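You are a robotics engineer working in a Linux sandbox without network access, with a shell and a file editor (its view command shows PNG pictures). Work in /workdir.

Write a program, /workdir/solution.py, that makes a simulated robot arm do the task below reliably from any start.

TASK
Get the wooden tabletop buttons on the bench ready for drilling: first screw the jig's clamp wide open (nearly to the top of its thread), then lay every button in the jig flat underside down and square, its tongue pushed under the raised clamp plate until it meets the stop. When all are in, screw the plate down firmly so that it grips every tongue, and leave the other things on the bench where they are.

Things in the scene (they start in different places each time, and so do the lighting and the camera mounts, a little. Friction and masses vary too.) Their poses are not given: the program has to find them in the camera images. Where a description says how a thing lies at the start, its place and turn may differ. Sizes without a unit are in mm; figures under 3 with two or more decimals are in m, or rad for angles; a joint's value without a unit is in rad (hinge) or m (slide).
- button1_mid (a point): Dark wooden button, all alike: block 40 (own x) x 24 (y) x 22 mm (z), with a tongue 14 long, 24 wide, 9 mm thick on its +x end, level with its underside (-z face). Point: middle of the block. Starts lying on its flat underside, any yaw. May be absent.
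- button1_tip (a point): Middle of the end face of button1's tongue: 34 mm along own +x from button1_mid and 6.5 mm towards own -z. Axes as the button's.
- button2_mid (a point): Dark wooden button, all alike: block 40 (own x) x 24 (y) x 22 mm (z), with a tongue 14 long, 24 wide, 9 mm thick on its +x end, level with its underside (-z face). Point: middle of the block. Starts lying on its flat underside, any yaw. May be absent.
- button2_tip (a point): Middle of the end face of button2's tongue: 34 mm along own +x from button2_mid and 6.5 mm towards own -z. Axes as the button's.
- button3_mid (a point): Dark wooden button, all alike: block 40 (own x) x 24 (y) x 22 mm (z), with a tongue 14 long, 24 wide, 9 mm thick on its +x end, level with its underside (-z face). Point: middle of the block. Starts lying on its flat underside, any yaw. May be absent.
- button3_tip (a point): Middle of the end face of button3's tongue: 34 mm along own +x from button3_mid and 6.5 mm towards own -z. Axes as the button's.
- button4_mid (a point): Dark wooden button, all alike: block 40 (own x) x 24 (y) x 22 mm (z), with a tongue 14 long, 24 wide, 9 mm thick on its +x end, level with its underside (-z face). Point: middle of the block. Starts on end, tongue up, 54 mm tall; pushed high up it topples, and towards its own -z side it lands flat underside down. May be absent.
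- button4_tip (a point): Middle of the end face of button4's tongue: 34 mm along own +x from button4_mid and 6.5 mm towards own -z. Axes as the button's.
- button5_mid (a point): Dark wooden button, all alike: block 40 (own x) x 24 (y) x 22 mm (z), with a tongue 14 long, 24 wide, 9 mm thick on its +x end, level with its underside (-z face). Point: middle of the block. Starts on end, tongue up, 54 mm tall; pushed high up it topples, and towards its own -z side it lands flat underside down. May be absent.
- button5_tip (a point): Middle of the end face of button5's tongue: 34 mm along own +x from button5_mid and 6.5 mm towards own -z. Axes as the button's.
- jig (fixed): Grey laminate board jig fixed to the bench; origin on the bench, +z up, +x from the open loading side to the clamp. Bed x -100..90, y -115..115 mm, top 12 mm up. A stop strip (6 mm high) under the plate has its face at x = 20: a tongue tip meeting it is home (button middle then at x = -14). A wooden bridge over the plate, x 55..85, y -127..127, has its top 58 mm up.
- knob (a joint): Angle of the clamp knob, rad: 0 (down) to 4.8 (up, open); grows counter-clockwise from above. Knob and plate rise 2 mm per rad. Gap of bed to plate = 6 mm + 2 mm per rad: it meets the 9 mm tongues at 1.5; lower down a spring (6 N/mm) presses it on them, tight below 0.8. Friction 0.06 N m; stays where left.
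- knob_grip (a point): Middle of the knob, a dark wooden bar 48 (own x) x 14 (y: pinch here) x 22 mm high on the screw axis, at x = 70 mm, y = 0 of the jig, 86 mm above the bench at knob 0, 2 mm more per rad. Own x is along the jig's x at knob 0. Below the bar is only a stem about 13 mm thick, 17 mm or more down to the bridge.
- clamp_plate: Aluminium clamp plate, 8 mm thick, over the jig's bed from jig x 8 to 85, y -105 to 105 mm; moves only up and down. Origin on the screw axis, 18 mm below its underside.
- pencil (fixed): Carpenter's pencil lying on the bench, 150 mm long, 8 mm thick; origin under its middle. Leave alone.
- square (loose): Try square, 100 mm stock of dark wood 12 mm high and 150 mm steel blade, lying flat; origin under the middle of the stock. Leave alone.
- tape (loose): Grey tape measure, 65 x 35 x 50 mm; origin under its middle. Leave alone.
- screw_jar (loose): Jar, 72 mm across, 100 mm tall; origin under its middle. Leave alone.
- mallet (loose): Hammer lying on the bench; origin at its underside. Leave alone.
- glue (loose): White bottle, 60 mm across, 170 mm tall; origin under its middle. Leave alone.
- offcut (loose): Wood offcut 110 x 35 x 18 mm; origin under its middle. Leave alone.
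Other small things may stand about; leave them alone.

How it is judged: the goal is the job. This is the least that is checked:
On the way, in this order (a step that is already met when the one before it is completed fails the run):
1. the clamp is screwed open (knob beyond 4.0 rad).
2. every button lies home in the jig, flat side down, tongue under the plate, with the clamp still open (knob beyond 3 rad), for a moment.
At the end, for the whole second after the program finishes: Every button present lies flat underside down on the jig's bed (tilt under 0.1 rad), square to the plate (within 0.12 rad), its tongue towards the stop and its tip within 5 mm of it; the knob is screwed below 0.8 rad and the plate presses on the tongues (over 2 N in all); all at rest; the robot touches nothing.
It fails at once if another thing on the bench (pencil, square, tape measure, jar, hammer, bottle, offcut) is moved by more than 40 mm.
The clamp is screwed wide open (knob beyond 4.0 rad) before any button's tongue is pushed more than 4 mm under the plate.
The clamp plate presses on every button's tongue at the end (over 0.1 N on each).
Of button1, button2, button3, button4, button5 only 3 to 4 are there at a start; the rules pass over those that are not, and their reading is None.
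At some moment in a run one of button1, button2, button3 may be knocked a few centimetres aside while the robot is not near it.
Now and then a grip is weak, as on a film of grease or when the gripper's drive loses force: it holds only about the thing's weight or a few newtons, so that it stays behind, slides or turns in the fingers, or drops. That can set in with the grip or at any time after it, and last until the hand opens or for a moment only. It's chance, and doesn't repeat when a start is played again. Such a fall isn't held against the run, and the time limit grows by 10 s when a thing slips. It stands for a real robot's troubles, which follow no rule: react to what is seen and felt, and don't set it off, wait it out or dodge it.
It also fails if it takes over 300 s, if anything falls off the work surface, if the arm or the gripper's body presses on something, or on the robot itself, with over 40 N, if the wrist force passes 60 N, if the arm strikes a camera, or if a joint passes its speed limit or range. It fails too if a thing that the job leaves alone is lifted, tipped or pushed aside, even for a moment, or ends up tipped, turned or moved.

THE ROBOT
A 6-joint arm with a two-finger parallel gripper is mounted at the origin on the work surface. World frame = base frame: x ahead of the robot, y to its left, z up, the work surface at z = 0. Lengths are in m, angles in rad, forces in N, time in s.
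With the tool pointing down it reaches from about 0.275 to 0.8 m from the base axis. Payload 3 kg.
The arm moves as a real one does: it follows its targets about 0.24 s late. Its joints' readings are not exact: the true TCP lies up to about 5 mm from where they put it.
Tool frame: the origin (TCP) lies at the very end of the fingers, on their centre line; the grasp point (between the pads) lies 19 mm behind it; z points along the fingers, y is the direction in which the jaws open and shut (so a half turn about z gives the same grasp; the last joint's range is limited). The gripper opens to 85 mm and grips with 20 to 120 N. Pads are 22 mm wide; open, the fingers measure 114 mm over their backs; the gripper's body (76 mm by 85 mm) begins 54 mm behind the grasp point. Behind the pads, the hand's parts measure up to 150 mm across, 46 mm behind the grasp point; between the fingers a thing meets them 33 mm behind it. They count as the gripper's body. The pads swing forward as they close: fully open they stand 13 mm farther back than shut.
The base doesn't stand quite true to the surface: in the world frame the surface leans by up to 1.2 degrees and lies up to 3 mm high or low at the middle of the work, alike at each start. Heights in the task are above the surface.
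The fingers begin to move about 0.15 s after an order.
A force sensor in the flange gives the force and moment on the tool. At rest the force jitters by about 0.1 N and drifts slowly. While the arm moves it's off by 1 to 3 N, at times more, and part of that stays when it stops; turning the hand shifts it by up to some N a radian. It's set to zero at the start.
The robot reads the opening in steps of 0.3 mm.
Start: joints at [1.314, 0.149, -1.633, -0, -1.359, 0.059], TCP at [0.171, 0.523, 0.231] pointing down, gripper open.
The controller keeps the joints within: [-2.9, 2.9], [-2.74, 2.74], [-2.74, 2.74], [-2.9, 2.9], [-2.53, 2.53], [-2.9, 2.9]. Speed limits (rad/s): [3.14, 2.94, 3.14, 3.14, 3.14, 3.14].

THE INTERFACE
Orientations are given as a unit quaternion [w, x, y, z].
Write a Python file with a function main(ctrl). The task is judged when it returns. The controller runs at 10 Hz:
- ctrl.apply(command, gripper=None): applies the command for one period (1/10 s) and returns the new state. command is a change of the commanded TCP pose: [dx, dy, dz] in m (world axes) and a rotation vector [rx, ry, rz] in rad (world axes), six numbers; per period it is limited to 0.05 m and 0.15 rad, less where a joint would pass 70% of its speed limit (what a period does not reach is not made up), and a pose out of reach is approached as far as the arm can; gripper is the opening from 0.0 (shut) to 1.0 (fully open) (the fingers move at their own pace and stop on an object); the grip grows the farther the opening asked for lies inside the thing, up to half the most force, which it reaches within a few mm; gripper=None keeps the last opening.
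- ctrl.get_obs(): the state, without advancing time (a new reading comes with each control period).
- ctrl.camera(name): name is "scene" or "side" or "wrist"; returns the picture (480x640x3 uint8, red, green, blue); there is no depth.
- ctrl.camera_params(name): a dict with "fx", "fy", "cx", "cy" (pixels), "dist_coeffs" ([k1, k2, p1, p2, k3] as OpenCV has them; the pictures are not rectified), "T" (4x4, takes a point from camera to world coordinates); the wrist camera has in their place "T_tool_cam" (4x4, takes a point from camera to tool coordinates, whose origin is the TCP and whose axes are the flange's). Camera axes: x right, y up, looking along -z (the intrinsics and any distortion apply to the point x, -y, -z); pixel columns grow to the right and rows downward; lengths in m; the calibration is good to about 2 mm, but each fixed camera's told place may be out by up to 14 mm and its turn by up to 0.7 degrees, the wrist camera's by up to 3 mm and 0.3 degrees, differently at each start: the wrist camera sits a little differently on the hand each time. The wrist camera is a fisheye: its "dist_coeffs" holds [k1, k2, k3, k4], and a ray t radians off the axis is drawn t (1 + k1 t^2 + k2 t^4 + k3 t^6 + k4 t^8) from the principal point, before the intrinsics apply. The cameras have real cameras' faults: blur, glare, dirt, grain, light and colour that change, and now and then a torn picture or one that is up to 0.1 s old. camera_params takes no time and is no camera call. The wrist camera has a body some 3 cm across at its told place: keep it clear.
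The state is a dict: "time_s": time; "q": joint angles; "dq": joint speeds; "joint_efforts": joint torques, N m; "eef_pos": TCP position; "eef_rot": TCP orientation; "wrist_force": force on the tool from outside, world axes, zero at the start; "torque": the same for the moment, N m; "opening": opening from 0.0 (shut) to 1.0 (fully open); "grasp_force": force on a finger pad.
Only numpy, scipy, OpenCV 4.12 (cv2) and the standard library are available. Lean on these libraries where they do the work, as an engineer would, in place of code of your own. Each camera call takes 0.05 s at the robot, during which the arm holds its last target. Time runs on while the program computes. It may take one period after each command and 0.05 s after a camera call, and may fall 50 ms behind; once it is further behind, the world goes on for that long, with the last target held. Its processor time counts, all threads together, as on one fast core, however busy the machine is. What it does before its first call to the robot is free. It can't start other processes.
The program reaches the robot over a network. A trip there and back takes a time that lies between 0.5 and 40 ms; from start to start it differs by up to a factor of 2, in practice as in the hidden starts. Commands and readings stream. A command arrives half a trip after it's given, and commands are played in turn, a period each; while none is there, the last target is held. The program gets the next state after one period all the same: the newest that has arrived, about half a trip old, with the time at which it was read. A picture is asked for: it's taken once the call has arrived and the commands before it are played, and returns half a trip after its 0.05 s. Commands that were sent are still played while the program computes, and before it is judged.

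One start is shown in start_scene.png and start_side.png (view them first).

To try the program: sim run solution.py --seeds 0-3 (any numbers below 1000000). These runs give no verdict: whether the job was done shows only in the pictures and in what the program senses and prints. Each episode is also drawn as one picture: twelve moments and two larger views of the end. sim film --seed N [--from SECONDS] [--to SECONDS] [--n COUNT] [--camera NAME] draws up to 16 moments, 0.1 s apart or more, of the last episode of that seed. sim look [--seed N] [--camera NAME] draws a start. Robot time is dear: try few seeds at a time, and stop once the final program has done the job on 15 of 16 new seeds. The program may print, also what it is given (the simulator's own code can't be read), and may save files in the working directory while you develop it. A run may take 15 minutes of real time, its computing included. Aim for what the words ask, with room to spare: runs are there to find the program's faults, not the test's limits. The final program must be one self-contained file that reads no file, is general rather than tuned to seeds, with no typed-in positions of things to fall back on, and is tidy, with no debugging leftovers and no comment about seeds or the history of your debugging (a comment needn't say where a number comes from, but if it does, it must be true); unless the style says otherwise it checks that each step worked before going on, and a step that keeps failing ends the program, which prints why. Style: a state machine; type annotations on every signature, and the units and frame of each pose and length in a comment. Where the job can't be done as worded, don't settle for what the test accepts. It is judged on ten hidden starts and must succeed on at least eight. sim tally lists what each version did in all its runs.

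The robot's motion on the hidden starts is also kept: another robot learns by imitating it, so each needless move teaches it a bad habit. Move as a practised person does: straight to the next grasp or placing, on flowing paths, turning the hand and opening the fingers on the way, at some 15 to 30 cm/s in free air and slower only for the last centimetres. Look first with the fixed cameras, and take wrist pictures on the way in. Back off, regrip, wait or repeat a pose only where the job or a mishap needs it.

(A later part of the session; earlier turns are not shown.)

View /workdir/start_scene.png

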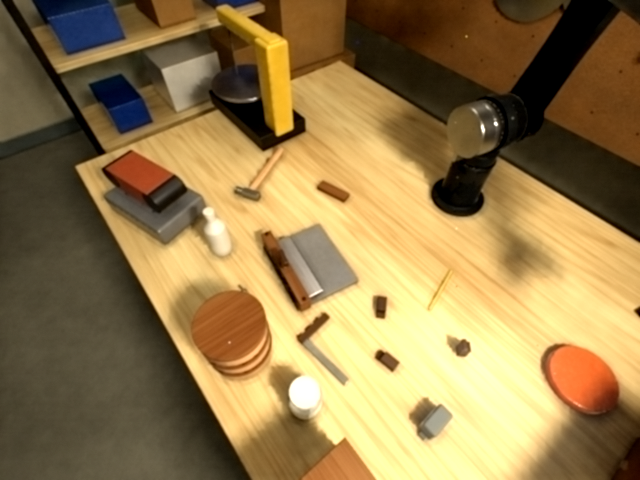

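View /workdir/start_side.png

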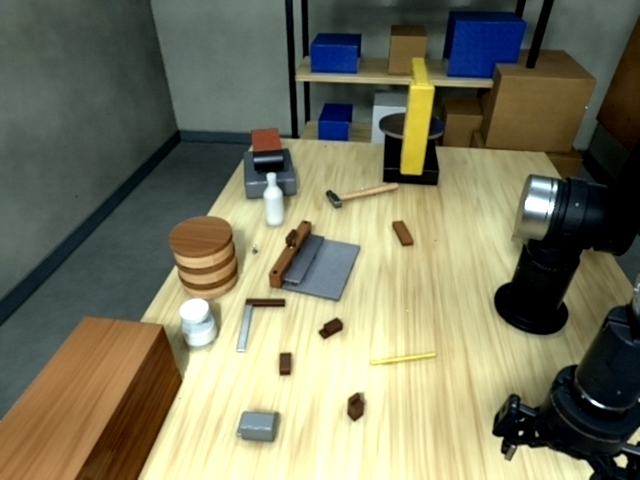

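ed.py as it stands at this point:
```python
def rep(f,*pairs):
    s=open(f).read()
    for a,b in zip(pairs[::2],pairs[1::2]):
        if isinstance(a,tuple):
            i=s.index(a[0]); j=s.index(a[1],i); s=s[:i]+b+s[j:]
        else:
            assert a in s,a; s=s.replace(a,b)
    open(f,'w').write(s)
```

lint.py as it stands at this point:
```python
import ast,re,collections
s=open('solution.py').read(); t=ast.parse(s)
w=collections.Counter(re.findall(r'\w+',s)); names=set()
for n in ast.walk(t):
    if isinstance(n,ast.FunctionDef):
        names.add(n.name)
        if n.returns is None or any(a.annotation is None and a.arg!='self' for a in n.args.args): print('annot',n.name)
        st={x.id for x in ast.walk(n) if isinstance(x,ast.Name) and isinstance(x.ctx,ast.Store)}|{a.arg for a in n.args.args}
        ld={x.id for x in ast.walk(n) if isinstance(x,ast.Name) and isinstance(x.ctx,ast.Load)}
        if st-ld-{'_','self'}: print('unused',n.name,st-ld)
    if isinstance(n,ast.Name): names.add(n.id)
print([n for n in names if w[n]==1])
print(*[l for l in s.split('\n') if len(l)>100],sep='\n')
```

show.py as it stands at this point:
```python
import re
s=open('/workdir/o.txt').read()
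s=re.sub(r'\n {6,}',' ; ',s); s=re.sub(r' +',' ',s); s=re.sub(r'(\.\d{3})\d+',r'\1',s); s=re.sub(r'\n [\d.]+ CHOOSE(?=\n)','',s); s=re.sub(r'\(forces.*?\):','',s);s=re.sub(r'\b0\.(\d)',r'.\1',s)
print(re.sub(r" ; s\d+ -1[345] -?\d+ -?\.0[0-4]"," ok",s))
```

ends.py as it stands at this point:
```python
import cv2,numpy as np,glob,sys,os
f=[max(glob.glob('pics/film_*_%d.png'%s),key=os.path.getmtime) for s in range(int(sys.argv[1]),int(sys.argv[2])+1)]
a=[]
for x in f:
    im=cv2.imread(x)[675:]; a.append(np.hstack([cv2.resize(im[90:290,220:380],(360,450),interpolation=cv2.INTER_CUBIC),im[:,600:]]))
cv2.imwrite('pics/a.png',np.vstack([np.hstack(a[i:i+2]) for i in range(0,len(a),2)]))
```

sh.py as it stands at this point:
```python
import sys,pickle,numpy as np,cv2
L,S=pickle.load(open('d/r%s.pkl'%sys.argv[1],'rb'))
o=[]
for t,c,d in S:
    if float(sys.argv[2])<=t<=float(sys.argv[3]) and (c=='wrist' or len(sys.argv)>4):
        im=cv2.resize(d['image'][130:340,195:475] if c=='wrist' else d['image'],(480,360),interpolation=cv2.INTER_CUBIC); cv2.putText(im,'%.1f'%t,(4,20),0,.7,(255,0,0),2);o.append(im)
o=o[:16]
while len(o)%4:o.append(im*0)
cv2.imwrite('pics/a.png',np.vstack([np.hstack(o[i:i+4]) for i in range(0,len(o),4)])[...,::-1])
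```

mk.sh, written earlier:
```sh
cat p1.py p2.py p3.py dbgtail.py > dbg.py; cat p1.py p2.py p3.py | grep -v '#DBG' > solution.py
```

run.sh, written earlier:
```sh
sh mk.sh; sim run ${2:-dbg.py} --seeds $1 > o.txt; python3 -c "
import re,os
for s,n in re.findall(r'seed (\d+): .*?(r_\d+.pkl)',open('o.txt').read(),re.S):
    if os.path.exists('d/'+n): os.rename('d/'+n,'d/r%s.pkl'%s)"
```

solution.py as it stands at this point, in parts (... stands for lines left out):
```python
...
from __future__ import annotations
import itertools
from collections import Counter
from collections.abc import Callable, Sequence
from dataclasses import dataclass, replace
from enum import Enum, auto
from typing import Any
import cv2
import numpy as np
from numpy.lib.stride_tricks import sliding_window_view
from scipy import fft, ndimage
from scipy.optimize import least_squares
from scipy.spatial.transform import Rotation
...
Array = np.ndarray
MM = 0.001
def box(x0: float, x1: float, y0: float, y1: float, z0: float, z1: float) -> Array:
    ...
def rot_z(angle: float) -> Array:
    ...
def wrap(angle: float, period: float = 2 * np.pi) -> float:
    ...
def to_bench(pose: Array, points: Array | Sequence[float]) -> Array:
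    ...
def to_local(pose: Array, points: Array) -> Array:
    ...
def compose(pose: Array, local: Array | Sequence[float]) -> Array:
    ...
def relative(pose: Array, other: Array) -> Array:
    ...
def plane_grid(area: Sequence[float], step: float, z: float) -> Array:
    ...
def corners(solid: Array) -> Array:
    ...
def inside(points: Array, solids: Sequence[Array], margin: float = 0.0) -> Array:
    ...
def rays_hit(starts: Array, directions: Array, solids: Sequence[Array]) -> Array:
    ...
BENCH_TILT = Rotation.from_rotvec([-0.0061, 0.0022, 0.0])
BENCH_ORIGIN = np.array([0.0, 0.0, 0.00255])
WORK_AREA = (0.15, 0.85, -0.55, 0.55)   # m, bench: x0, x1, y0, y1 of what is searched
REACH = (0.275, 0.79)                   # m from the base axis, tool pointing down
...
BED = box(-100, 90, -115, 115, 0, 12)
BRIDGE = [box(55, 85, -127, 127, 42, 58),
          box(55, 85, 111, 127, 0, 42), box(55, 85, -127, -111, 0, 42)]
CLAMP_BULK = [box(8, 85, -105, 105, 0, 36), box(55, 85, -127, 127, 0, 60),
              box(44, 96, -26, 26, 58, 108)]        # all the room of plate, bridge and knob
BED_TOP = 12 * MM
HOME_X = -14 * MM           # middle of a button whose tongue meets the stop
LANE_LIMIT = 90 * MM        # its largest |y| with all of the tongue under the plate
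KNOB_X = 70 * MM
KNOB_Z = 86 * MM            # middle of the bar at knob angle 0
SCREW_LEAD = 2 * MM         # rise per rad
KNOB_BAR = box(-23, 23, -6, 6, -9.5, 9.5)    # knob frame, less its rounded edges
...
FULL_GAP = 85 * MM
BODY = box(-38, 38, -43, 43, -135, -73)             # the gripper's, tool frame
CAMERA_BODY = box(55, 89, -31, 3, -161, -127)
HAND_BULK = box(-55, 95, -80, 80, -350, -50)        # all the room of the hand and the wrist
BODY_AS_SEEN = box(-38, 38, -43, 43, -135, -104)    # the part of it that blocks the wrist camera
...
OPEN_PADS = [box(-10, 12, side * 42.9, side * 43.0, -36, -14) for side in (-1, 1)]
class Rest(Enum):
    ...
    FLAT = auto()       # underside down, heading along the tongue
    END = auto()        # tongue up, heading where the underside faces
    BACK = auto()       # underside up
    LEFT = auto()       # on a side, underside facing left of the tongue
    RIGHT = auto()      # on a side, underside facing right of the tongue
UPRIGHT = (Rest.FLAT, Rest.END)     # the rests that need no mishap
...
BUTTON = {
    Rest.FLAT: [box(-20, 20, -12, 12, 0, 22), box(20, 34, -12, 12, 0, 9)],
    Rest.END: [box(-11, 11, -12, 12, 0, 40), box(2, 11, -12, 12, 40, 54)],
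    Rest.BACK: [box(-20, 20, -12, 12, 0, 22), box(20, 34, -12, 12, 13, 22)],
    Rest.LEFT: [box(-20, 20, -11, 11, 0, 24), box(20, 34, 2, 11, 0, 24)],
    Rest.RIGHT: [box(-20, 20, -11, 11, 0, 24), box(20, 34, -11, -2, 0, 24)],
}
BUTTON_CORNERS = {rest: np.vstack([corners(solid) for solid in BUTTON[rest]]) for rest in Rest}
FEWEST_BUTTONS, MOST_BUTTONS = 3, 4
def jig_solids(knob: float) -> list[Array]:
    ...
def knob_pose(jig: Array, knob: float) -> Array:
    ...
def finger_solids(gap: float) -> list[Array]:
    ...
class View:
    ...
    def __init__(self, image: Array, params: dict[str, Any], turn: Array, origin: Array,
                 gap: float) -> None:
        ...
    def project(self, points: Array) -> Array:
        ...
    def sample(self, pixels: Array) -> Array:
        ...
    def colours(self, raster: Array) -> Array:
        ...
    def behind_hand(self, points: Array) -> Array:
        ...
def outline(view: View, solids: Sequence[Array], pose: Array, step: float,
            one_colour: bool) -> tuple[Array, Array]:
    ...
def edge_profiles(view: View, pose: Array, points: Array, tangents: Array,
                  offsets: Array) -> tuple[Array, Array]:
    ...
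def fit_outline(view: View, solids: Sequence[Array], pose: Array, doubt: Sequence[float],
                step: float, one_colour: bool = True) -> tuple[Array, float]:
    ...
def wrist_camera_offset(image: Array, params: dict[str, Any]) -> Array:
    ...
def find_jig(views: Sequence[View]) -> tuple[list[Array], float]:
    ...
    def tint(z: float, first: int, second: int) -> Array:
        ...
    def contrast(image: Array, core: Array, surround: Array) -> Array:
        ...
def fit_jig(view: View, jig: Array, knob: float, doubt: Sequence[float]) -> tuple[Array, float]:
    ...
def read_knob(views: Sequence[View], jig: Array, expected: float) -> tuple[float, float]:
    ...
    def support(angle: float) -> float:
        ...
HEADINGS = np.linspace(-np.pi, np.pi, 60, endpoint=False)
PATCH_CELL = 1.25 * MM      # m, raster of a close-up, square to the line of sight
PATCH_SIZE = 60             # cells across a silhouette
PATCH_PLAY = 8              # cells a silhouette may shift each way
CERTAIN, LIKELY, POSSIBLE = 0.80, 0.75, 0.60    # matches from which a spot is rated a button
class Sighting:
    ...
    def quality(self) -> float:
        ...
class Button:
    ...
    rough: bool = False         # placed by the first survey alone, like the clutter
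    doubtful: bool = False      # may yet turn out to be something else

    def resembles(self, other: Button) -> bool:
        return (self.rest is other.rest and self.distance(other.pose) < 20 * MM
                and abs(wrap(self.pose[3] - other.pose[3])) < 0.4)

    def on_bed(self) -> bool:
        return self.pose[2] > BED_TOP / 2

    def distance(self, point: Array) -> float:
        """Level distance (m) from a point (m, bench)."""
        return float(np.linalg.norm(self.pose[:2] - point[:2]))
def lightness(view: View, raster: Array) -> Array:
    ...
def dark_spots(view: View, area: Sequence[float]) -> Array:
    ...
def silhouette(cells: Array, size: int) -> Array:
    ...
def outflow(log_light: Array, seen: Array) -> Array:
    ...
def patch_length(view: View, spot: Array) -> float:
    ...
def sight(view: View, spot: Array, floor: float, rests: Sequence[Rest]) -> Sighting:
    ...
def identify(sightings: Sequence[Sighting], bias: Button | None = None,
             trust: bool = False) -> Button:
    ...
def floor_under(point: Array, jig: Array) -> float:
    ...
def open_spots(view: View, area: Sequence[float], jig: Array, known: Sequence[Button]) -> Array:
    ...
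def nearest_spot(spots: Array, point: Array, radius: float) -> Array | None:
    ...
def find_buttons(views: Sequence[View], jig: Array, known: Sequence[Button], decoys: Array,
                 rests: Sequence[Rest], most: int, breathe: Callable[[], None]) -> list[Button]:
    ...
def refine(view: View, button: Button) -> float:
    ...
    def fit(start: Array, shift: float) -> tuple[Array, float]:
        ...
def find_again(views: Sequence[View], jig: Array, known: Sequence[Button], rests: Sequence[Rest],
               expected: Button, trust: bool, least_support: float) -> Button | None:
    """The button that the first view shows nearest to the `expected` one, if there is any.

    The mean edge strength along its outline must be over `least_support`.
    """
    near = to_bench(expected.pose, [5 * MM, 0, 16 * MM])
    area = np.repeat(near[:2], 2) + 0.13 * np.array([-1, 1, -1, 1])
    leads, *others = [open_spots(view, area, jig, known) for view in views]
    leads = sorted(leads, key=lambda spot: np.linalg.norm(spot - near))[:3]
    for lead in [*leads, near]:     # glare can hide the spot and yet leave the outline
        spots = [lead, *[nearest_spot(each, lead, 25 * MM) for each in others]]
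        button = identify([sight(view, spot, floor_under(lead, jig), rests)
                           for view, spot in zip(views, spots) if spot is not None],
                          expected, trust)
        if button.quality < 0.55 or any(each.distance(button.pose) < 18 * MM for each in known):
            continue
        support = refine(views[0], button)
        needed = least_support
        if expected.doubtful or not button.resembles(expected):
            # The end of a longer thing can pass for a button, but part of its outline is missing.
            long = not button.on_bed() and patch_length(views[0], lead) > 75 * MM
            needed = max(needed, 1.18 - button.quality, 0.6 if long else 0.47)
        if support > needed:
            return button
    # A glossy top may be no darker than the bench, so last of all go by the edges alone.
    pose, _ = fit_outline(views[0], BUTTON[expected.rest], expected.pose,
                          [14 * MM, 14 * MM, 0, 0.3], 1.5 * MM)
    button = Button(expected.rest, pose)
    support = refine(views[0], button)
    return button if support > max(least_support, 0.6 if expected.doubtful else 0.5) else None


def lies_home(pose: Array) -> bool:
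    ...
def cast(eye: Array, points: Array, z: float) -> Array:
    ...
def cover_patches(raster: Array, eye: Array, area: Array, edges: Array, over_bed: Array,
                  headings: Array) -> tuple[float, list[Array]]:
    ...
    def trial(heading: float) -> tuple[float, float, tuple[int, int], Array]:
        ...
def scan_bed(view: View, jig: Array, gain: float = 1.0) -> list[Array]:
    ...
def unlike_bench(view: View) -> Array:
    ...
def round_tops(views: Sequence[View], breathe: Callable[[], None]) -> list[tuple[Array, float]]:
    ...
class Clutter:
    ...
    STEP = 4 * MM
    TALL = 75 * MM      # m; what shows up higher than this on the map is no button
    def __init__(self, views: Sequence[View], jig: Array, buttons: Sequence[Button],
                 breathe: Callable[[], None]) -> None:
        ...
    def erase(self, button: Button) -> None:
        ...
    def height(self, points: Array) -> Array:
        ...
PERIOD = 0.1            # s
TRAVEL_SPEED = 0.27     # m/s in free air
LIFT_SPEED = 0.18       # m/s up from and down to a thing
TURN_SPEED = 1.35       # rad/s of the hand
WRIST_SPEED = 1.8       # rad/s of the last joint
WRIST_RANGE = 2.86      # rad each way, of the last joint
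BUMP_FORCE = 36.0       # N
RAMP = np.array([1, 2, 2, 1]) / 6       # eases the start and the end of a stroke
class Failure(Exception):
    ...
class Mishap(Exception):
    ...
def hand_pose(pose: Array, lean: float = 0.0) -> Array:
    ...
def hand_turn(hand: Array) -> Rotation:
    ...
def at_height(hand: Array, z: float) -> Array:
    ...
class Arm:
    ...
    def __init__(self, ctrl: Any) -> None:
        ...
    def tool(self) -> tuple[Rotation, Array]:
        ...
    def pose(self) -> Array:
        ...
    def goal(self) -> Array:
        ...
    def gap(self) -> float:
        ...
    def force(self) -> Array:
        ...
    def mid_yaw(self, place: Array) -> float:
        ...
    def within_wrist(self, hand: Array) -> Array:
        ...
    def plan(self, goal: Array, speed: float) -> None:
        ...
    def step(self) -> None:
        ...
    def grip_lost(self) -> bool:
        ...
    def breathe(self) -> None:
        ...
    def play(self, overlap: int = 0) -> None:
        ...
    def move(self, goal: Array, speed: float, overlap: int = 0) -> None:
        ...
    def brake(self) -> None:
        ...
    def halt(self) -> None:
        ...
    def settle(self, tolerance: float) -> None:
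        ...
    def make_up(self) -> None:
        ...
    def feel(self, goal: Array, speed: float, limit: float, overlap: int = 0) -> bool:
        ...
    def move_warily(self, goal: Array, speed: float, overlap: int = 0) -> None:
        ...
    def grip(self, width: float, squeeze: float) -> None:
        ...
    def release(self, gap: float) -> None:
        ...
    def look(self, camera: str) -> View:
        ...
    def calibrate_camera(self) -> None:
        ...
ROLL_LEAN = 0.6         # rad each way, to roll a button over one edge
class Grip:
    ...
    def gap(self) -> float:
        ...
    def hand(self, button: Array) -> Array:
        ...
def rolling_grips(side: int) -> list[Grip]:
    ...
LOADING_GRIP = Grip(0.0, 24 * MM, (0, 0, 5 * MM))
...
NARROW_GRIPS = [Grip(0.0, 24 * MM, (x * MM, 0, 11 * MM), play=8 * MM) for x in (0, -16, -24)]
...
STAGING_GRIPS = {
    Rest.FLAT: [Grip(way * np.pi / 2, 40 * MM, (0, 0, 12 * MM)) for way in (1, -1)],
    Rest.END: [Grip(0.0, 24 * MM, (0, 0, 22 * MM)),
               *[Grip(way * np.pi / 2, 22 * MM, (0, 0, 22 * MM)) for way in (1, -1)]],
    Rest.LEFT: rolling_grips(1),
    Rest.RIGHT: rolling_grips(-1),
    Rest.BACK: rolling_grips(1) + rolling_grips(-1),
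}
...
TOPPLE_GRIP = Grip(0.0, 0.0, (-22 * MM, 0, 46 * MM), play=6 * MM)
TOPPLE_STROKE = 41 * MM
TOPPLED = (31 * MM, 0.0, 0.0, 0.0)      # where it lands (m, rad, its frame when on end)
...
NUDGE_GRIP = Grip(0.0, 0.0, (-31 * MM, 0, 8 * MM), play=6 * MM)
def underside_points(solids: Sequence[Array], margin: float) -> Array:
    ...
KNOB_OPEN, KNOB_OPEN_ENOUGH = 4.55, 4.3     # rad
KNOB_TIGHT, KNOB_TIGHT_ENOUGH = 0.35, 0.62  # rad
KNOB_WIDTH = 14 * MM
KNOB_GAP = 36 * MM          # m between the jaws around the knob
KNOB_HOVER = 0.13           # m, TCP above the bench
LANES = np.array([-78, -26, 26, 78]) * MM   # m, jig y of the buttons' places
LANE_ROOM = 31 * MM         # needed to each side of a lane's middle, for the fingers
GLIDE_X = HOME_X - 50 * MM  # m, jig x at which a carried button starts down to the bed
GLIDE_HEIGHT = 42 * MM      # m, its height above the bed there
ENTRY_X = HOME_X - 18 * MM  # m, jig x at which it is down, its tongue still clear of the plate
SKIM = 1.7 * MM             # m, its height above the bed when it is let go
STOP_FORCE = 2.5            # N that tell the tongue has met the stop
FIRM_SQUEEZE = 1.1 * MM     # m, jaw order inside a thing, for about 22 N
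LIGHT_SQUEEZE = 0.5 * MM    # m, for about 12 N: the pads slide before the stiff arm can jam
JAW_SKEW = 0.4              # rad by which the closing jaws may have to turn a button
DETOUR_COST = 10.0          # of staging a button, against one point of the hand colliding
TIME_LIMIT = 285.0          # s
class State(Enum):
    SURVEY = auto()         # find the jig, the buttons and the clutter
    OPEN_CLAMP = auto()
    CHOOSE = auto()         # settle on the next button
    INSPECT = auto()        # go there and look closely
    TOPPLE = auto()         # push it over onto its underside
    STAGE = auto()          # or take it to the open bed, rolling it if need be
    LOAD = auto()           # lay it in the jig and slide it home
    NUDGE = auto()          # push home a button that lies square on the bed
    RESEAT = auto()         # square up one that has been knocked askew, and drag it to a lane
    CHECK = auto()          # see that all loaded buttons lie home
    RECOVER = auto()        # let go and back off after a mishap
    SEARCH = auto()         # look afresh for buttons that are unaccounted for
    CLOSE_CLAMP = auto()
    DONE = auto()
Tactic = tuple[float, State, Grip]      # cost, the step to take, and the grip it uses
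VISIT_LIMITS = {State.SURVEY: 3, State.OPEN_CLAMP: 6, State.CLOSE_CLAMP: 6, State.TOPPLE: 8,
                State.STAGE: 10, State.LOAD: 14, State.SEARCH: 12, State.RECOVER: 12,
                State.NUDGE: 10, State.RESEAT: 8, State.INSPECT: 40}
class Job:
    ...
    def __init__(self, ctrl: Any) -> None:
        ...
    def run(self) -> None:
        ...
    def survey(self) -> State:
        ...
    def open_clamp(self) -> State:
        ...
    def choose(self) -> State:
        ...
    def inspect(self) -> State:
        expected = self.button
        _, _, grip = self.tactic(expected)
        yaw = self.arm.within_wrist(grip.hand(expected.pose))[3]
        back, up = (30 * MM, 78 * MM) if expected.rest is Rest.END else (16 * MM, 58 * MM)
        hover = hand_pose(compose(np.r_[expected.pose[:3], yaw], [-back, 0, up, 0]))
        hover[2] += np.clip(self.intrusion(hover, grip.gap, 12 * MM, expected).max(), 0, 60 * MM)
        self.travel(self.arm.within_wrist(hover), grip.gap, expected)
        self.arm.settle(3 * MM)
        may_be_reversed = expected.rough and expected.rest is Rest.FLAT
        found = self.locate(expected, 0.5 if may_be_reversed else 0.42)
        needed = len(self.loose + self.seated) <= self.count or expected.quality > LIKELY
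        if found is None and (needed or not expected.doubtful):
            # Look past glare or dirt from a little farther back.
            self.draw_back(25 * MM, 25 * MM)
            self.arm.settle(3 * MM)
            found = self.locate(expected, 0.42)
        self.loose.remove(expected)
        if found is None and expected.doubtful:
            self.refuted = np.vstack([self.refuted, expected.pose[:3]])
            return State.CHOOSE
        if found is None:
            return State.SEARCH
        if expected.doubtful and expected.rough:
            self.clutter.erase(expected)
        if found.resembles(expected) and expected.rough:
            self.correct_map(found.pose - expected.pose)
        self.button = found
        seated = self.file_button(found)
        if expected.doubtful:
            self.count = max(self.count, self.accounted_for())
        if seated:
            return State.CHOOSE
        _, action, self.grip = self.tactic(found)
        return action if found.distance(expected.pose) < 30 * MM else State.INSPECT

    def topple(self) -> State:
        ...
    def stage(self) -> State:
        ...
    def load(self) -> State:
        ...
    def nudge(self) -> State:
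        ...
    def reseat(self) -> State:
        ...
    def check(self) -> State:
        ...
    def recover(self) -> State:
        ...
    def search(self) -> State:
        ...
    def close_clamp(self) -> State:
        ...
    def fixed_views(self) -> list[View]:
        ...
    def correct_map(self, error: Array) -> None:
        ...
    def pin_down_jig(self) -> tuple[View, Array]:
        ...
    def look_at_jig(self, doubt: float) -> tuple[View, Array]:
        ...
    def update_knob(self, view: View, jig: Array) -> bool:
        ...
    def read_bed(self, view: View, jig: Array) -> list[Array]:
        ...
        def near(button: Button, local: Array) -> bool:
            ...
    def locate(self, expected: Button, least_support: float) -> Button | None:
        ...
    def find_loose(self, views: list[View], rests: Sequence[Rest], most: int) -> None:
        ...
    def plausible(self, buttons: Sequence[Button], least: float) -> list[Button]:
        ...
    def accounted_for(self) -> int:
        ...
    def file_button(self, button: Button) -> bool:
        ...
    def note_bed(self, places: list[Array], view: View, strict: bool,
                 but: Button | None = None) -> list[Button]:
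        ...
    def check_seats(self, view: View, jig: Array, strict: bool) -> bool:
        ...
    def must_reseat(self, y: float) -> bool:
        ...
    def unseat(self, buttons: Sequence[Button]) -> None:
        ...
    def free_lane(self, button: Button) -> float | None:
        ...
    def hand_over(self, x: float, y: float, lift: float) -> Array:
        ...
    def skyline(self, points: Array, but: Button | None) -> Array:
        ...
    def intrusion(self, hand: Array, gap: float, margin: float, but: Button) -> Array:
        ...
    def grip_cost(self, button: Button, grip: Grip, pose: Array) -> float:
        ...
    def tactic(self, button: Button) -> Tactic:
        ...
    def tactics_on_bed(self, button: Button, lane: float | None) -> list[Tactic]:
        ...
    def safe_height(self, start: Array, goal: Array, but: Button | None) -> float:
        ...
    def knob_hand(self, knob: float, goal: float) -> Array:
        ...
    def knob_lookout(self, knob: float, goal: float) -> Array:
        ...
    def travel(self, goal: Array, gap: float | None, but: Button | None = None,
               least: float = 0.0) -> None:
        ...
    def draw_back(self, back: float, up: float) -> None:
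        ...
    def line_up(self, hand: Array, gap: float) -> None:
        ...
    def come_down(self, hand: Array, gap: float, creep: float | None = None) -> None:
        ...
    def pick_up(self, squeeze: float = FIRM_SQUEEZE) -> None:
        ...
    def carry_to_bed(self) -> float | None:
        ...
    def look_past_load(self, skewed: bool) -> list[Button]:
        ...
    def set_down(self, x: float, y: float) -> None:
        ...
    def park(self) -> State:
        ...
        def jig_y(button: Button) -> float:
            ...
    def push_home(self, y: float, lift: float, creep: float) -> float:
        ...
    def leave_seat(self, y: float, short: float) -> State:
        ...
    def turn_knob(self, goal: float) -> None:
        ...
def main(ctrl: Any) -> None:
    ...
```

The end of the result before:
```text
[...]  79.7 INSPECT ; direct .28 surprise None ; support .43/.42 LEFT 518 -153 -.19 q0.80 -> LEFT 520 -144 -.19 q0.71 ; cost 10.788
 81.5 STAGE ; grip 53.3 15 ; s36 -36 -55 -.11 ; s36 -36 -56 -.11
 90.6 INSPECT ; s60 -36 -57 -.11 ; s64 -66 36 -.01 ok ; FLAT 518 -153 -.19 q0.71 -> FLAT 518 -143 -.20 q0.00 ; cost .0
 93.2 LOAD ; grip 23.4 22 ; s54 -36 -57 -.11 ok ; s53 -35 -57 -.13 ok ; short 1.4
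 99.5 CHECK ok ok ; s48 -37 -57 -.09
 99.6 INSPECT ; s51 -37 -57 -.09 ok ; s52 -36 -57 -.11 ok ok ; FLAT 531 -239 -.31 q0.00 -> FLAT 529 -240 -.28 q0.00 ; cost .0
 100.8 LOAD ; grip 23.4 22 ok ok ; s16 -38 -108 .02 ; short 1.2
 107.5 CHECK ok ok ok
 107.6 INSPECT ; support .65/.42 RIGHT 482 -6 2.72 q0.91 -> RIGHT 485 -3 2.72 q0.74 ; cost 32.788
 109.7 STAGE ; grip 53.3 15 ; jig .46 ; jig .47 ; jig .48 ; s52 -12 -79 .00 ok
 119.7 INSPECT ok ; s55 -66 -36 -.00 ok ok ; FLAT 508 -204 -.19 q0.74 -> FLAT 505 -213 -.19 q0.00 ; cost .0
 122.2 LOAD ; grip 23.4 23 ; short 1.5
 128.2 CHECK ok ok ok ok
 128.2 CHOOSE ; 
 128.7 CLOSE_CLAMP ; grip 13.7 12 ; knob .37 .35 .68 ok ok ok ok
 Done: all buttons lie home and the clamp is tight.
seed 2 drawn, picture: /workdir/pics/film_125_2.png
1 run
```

```bash
cd /workdir && cat > e.py <<'E'
from ed import rep
rep('p2.py','''        if expected.doubtful or not button.resembles(expected):
''','''        if expected.unlikely() or not button.resembles(expected):
''','0.6 if expected.doubtful else 0.5','0.58 if expected.unlikely() else 0.5',
'''    def on_bed(self)''','''    def unlikely(self) -> bool:
        return self.doubtful and self.quality < LIKELY

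    def on_bed(self)''')
rep('p4.py','''        needed = len(self.loose + self.seated) <= self.count or expected.quality > LIKELY
        if found is None and (needed or not expected.doubtful):
            # Look past glare or dirt from a little farther back.
''','''        if found is None:       # look past glare or dirt from a little farther back
''','''            self.refuted = np.vstack([self.refuted, expected.pose[:3]])
''','''            if not expected.rough:      # one from the survey is left for a later search to judge
                self.refuted = np.vstack([self.refuted, expected.pose[:3]])
''')
E
python3 e.py; sh mk.sh; python3 lint.py; sh run.sh 104; python3 show.py | grep -E 'END|Done|Stop|seed'; sim run solution.py --seeds 500-503 | grep -v drawn; python3 ends.py 500 503
```

View /workdir/pics/a.png

```text
unused find_buttons {'match'}
['getattr', 'topple', 'close_clamp', 'set', 'stage', 'nudge', 'recover', 'reseat', 'property', 'main', 'choose', 'open_clamp', 'inspect']

seed 104: ran (72.58 s, 2.13 s of it while the program computed)
 .0 SURVEY ; | [ .561 -.254 -0. .204] | .774 | [.002 .001 .001] | END 537 329 -1.05 q0.86 | FLAT 533 100 1.88 q0.84 | FLAT 630 77 -.73 q0.81 | END 553 422 .52 q0.77 | END 404 322 1.26 q0.55 ; jig [ .565 -.258 .001 .203] .65 ; knob 1.57 .74 .71
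 30.2 INSPECT ; support .50/.42 END 557 417 .52 q0.77 -> END 557 421 .55 q0.59 ; cost .0
 44.2 INSPECT ; support .55/.42 END 540 329 -1.05 q0.86 -> END 547 319 -.93 q0.61 ; cost 10.897
 54.0 INSPECT ; support .65/.42 END 472 -198 .20 q0.61 -> END 471 -199 .21 q0.69 ; cost .0
 Done: all buttons lie home and the clamp is tight.
seed 104 drawn, picture: /workdir/pics/film_126_104.png
seed 500: ran (51.98 s, 1.12 s of it while the program computed)
  peaks (forces smoothed over 0.04 s; joint_speed as a share of its limit): {'wrist_N': 26.79, 'joint_speed': 0.49}
  printed:
    Done: all buttons lie home and the clamp is tight.
seed 501: ran (75.47 s, 1.9 s of it while the program computed)
  peaks (forces smoothed over 0.04 s; joint_speed as a share of its limit): {'wrist_N': 20.94, 'joint_speed': 0.55}
  printed:
    Stopped: step RESEAT keeps failing.
seed 502: ran (58.98 s, 1.48 s of it while the program computed)
  peaks (forces smoothed over 0.04 s; joint_speed as a share of its limit): {'wrist_N': 23.67, 'joint_speed': 0.54}
  printed:
    Done: all buttons lie home and the clamp is tight.
seed 503: ran (50.58 s, 1.23 s of it while the program computed)
  peaks (forces smoothed over 0.04 s; joint_speed as a share of its limit): {'wrist_N': 25.05, 'joint_speed': 0.42}
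  printed:
    Done: all buttons lie home and the clamp is tight.
4 run
```

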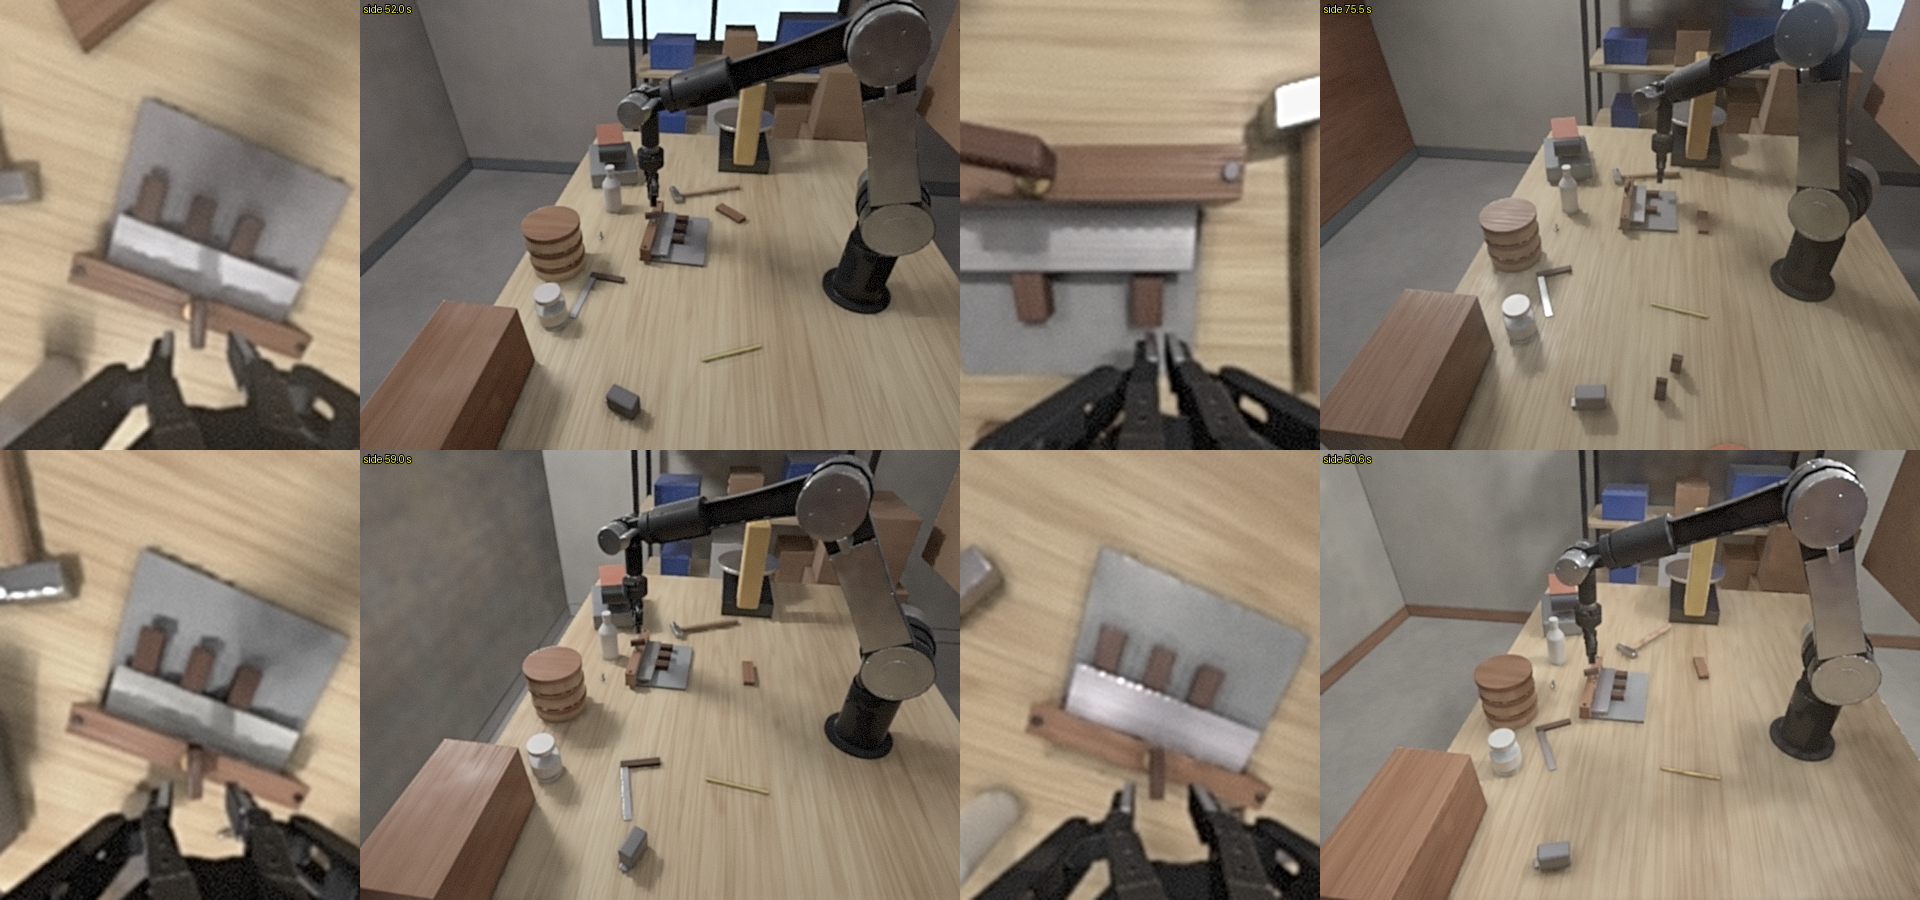

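```bash
cd /workdir && (cat dbg.py; echo "TIME_LIMIT=48") > i5.py; sh run.sh 501 i5.py; python3 show.py; python3 sh.py 501 25 50
```

View /workdir/pics/a.png

```text
seed 501: ran (54.91 s, 1.38 s of it while the program computed)
 peaks  {'wrist_N': 21.01, 'joint_speed': .55}
 printed:
 r_905359.pkl
 .0 SURVEY ; | [ .456 -.286 0. .033] | .698 | [-0. .000 .002] | END 380 384 -1.68 q0.87 | END 347 316 1.47 q0.86 | FLAT 575 44 -1.99 q0.83 | FLAT 486 308 3.04 q0.82 | FLAT 522 443 -2.93 q0.61 ; jig [ .454 -.281 .000 .015] .65 ; knob 1.57 .7 .76
 4.7 OPEN_CLAMP ; grip 13.7 10 ; knob 4.55 4.53 .74
 11.0 INSPECT ; support .75/.50 FLAT 573 48 -1.99 q0.83 -> FLAT 576 40 -2.10 q0.80 ; cost .0
 14.7 LOAD ; grip 23.4 22 ; short .6
 21.2 CHECK ok
 21.2 INSPECT ; support .74/.50 FLAT 488 304 3.04 q0.82 -> FLAT 490 303 3.07 q0.77 ; cost .0
 24.7 LOAD ; grip 23.4 22 ; s76 -16 -59 -.51 ; short .2
 32.7 CHECK ; s71 -16 -59 -.50 ok
 32.8 INSPECT ; s77 -18 26 -.01 ; s74 -17 -59 -.49 ; FLAT 439 -341 -.49 q0.00 -> FLAT 438 -341 -.48 q0.00 ; cost 1.0
 34.1 RESEAT ; grip 23.6 8
 38.4 INSPECT ; s75 -21 -75 -.01 ok ; FLAT 434 -360 .02 q0.00 -> FLAT 434 -357 .01 q0.00 ; cost .0
 39.1 NUDGE ; short -.1
 42.9 CHECK ok ok
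 43.0 INSPECT ; support .75/.42 END 351 312 1.47 q0.86 -> END 355 323 1.39 q0.75 ; cost 10.074
 46.4 STAGE ; grip 23.4 26 ok ok
 Stopped: out of time at step INSPECT.
seed 501 drawn, picture: /workdir/pics/film_131_501.png
1 run
```

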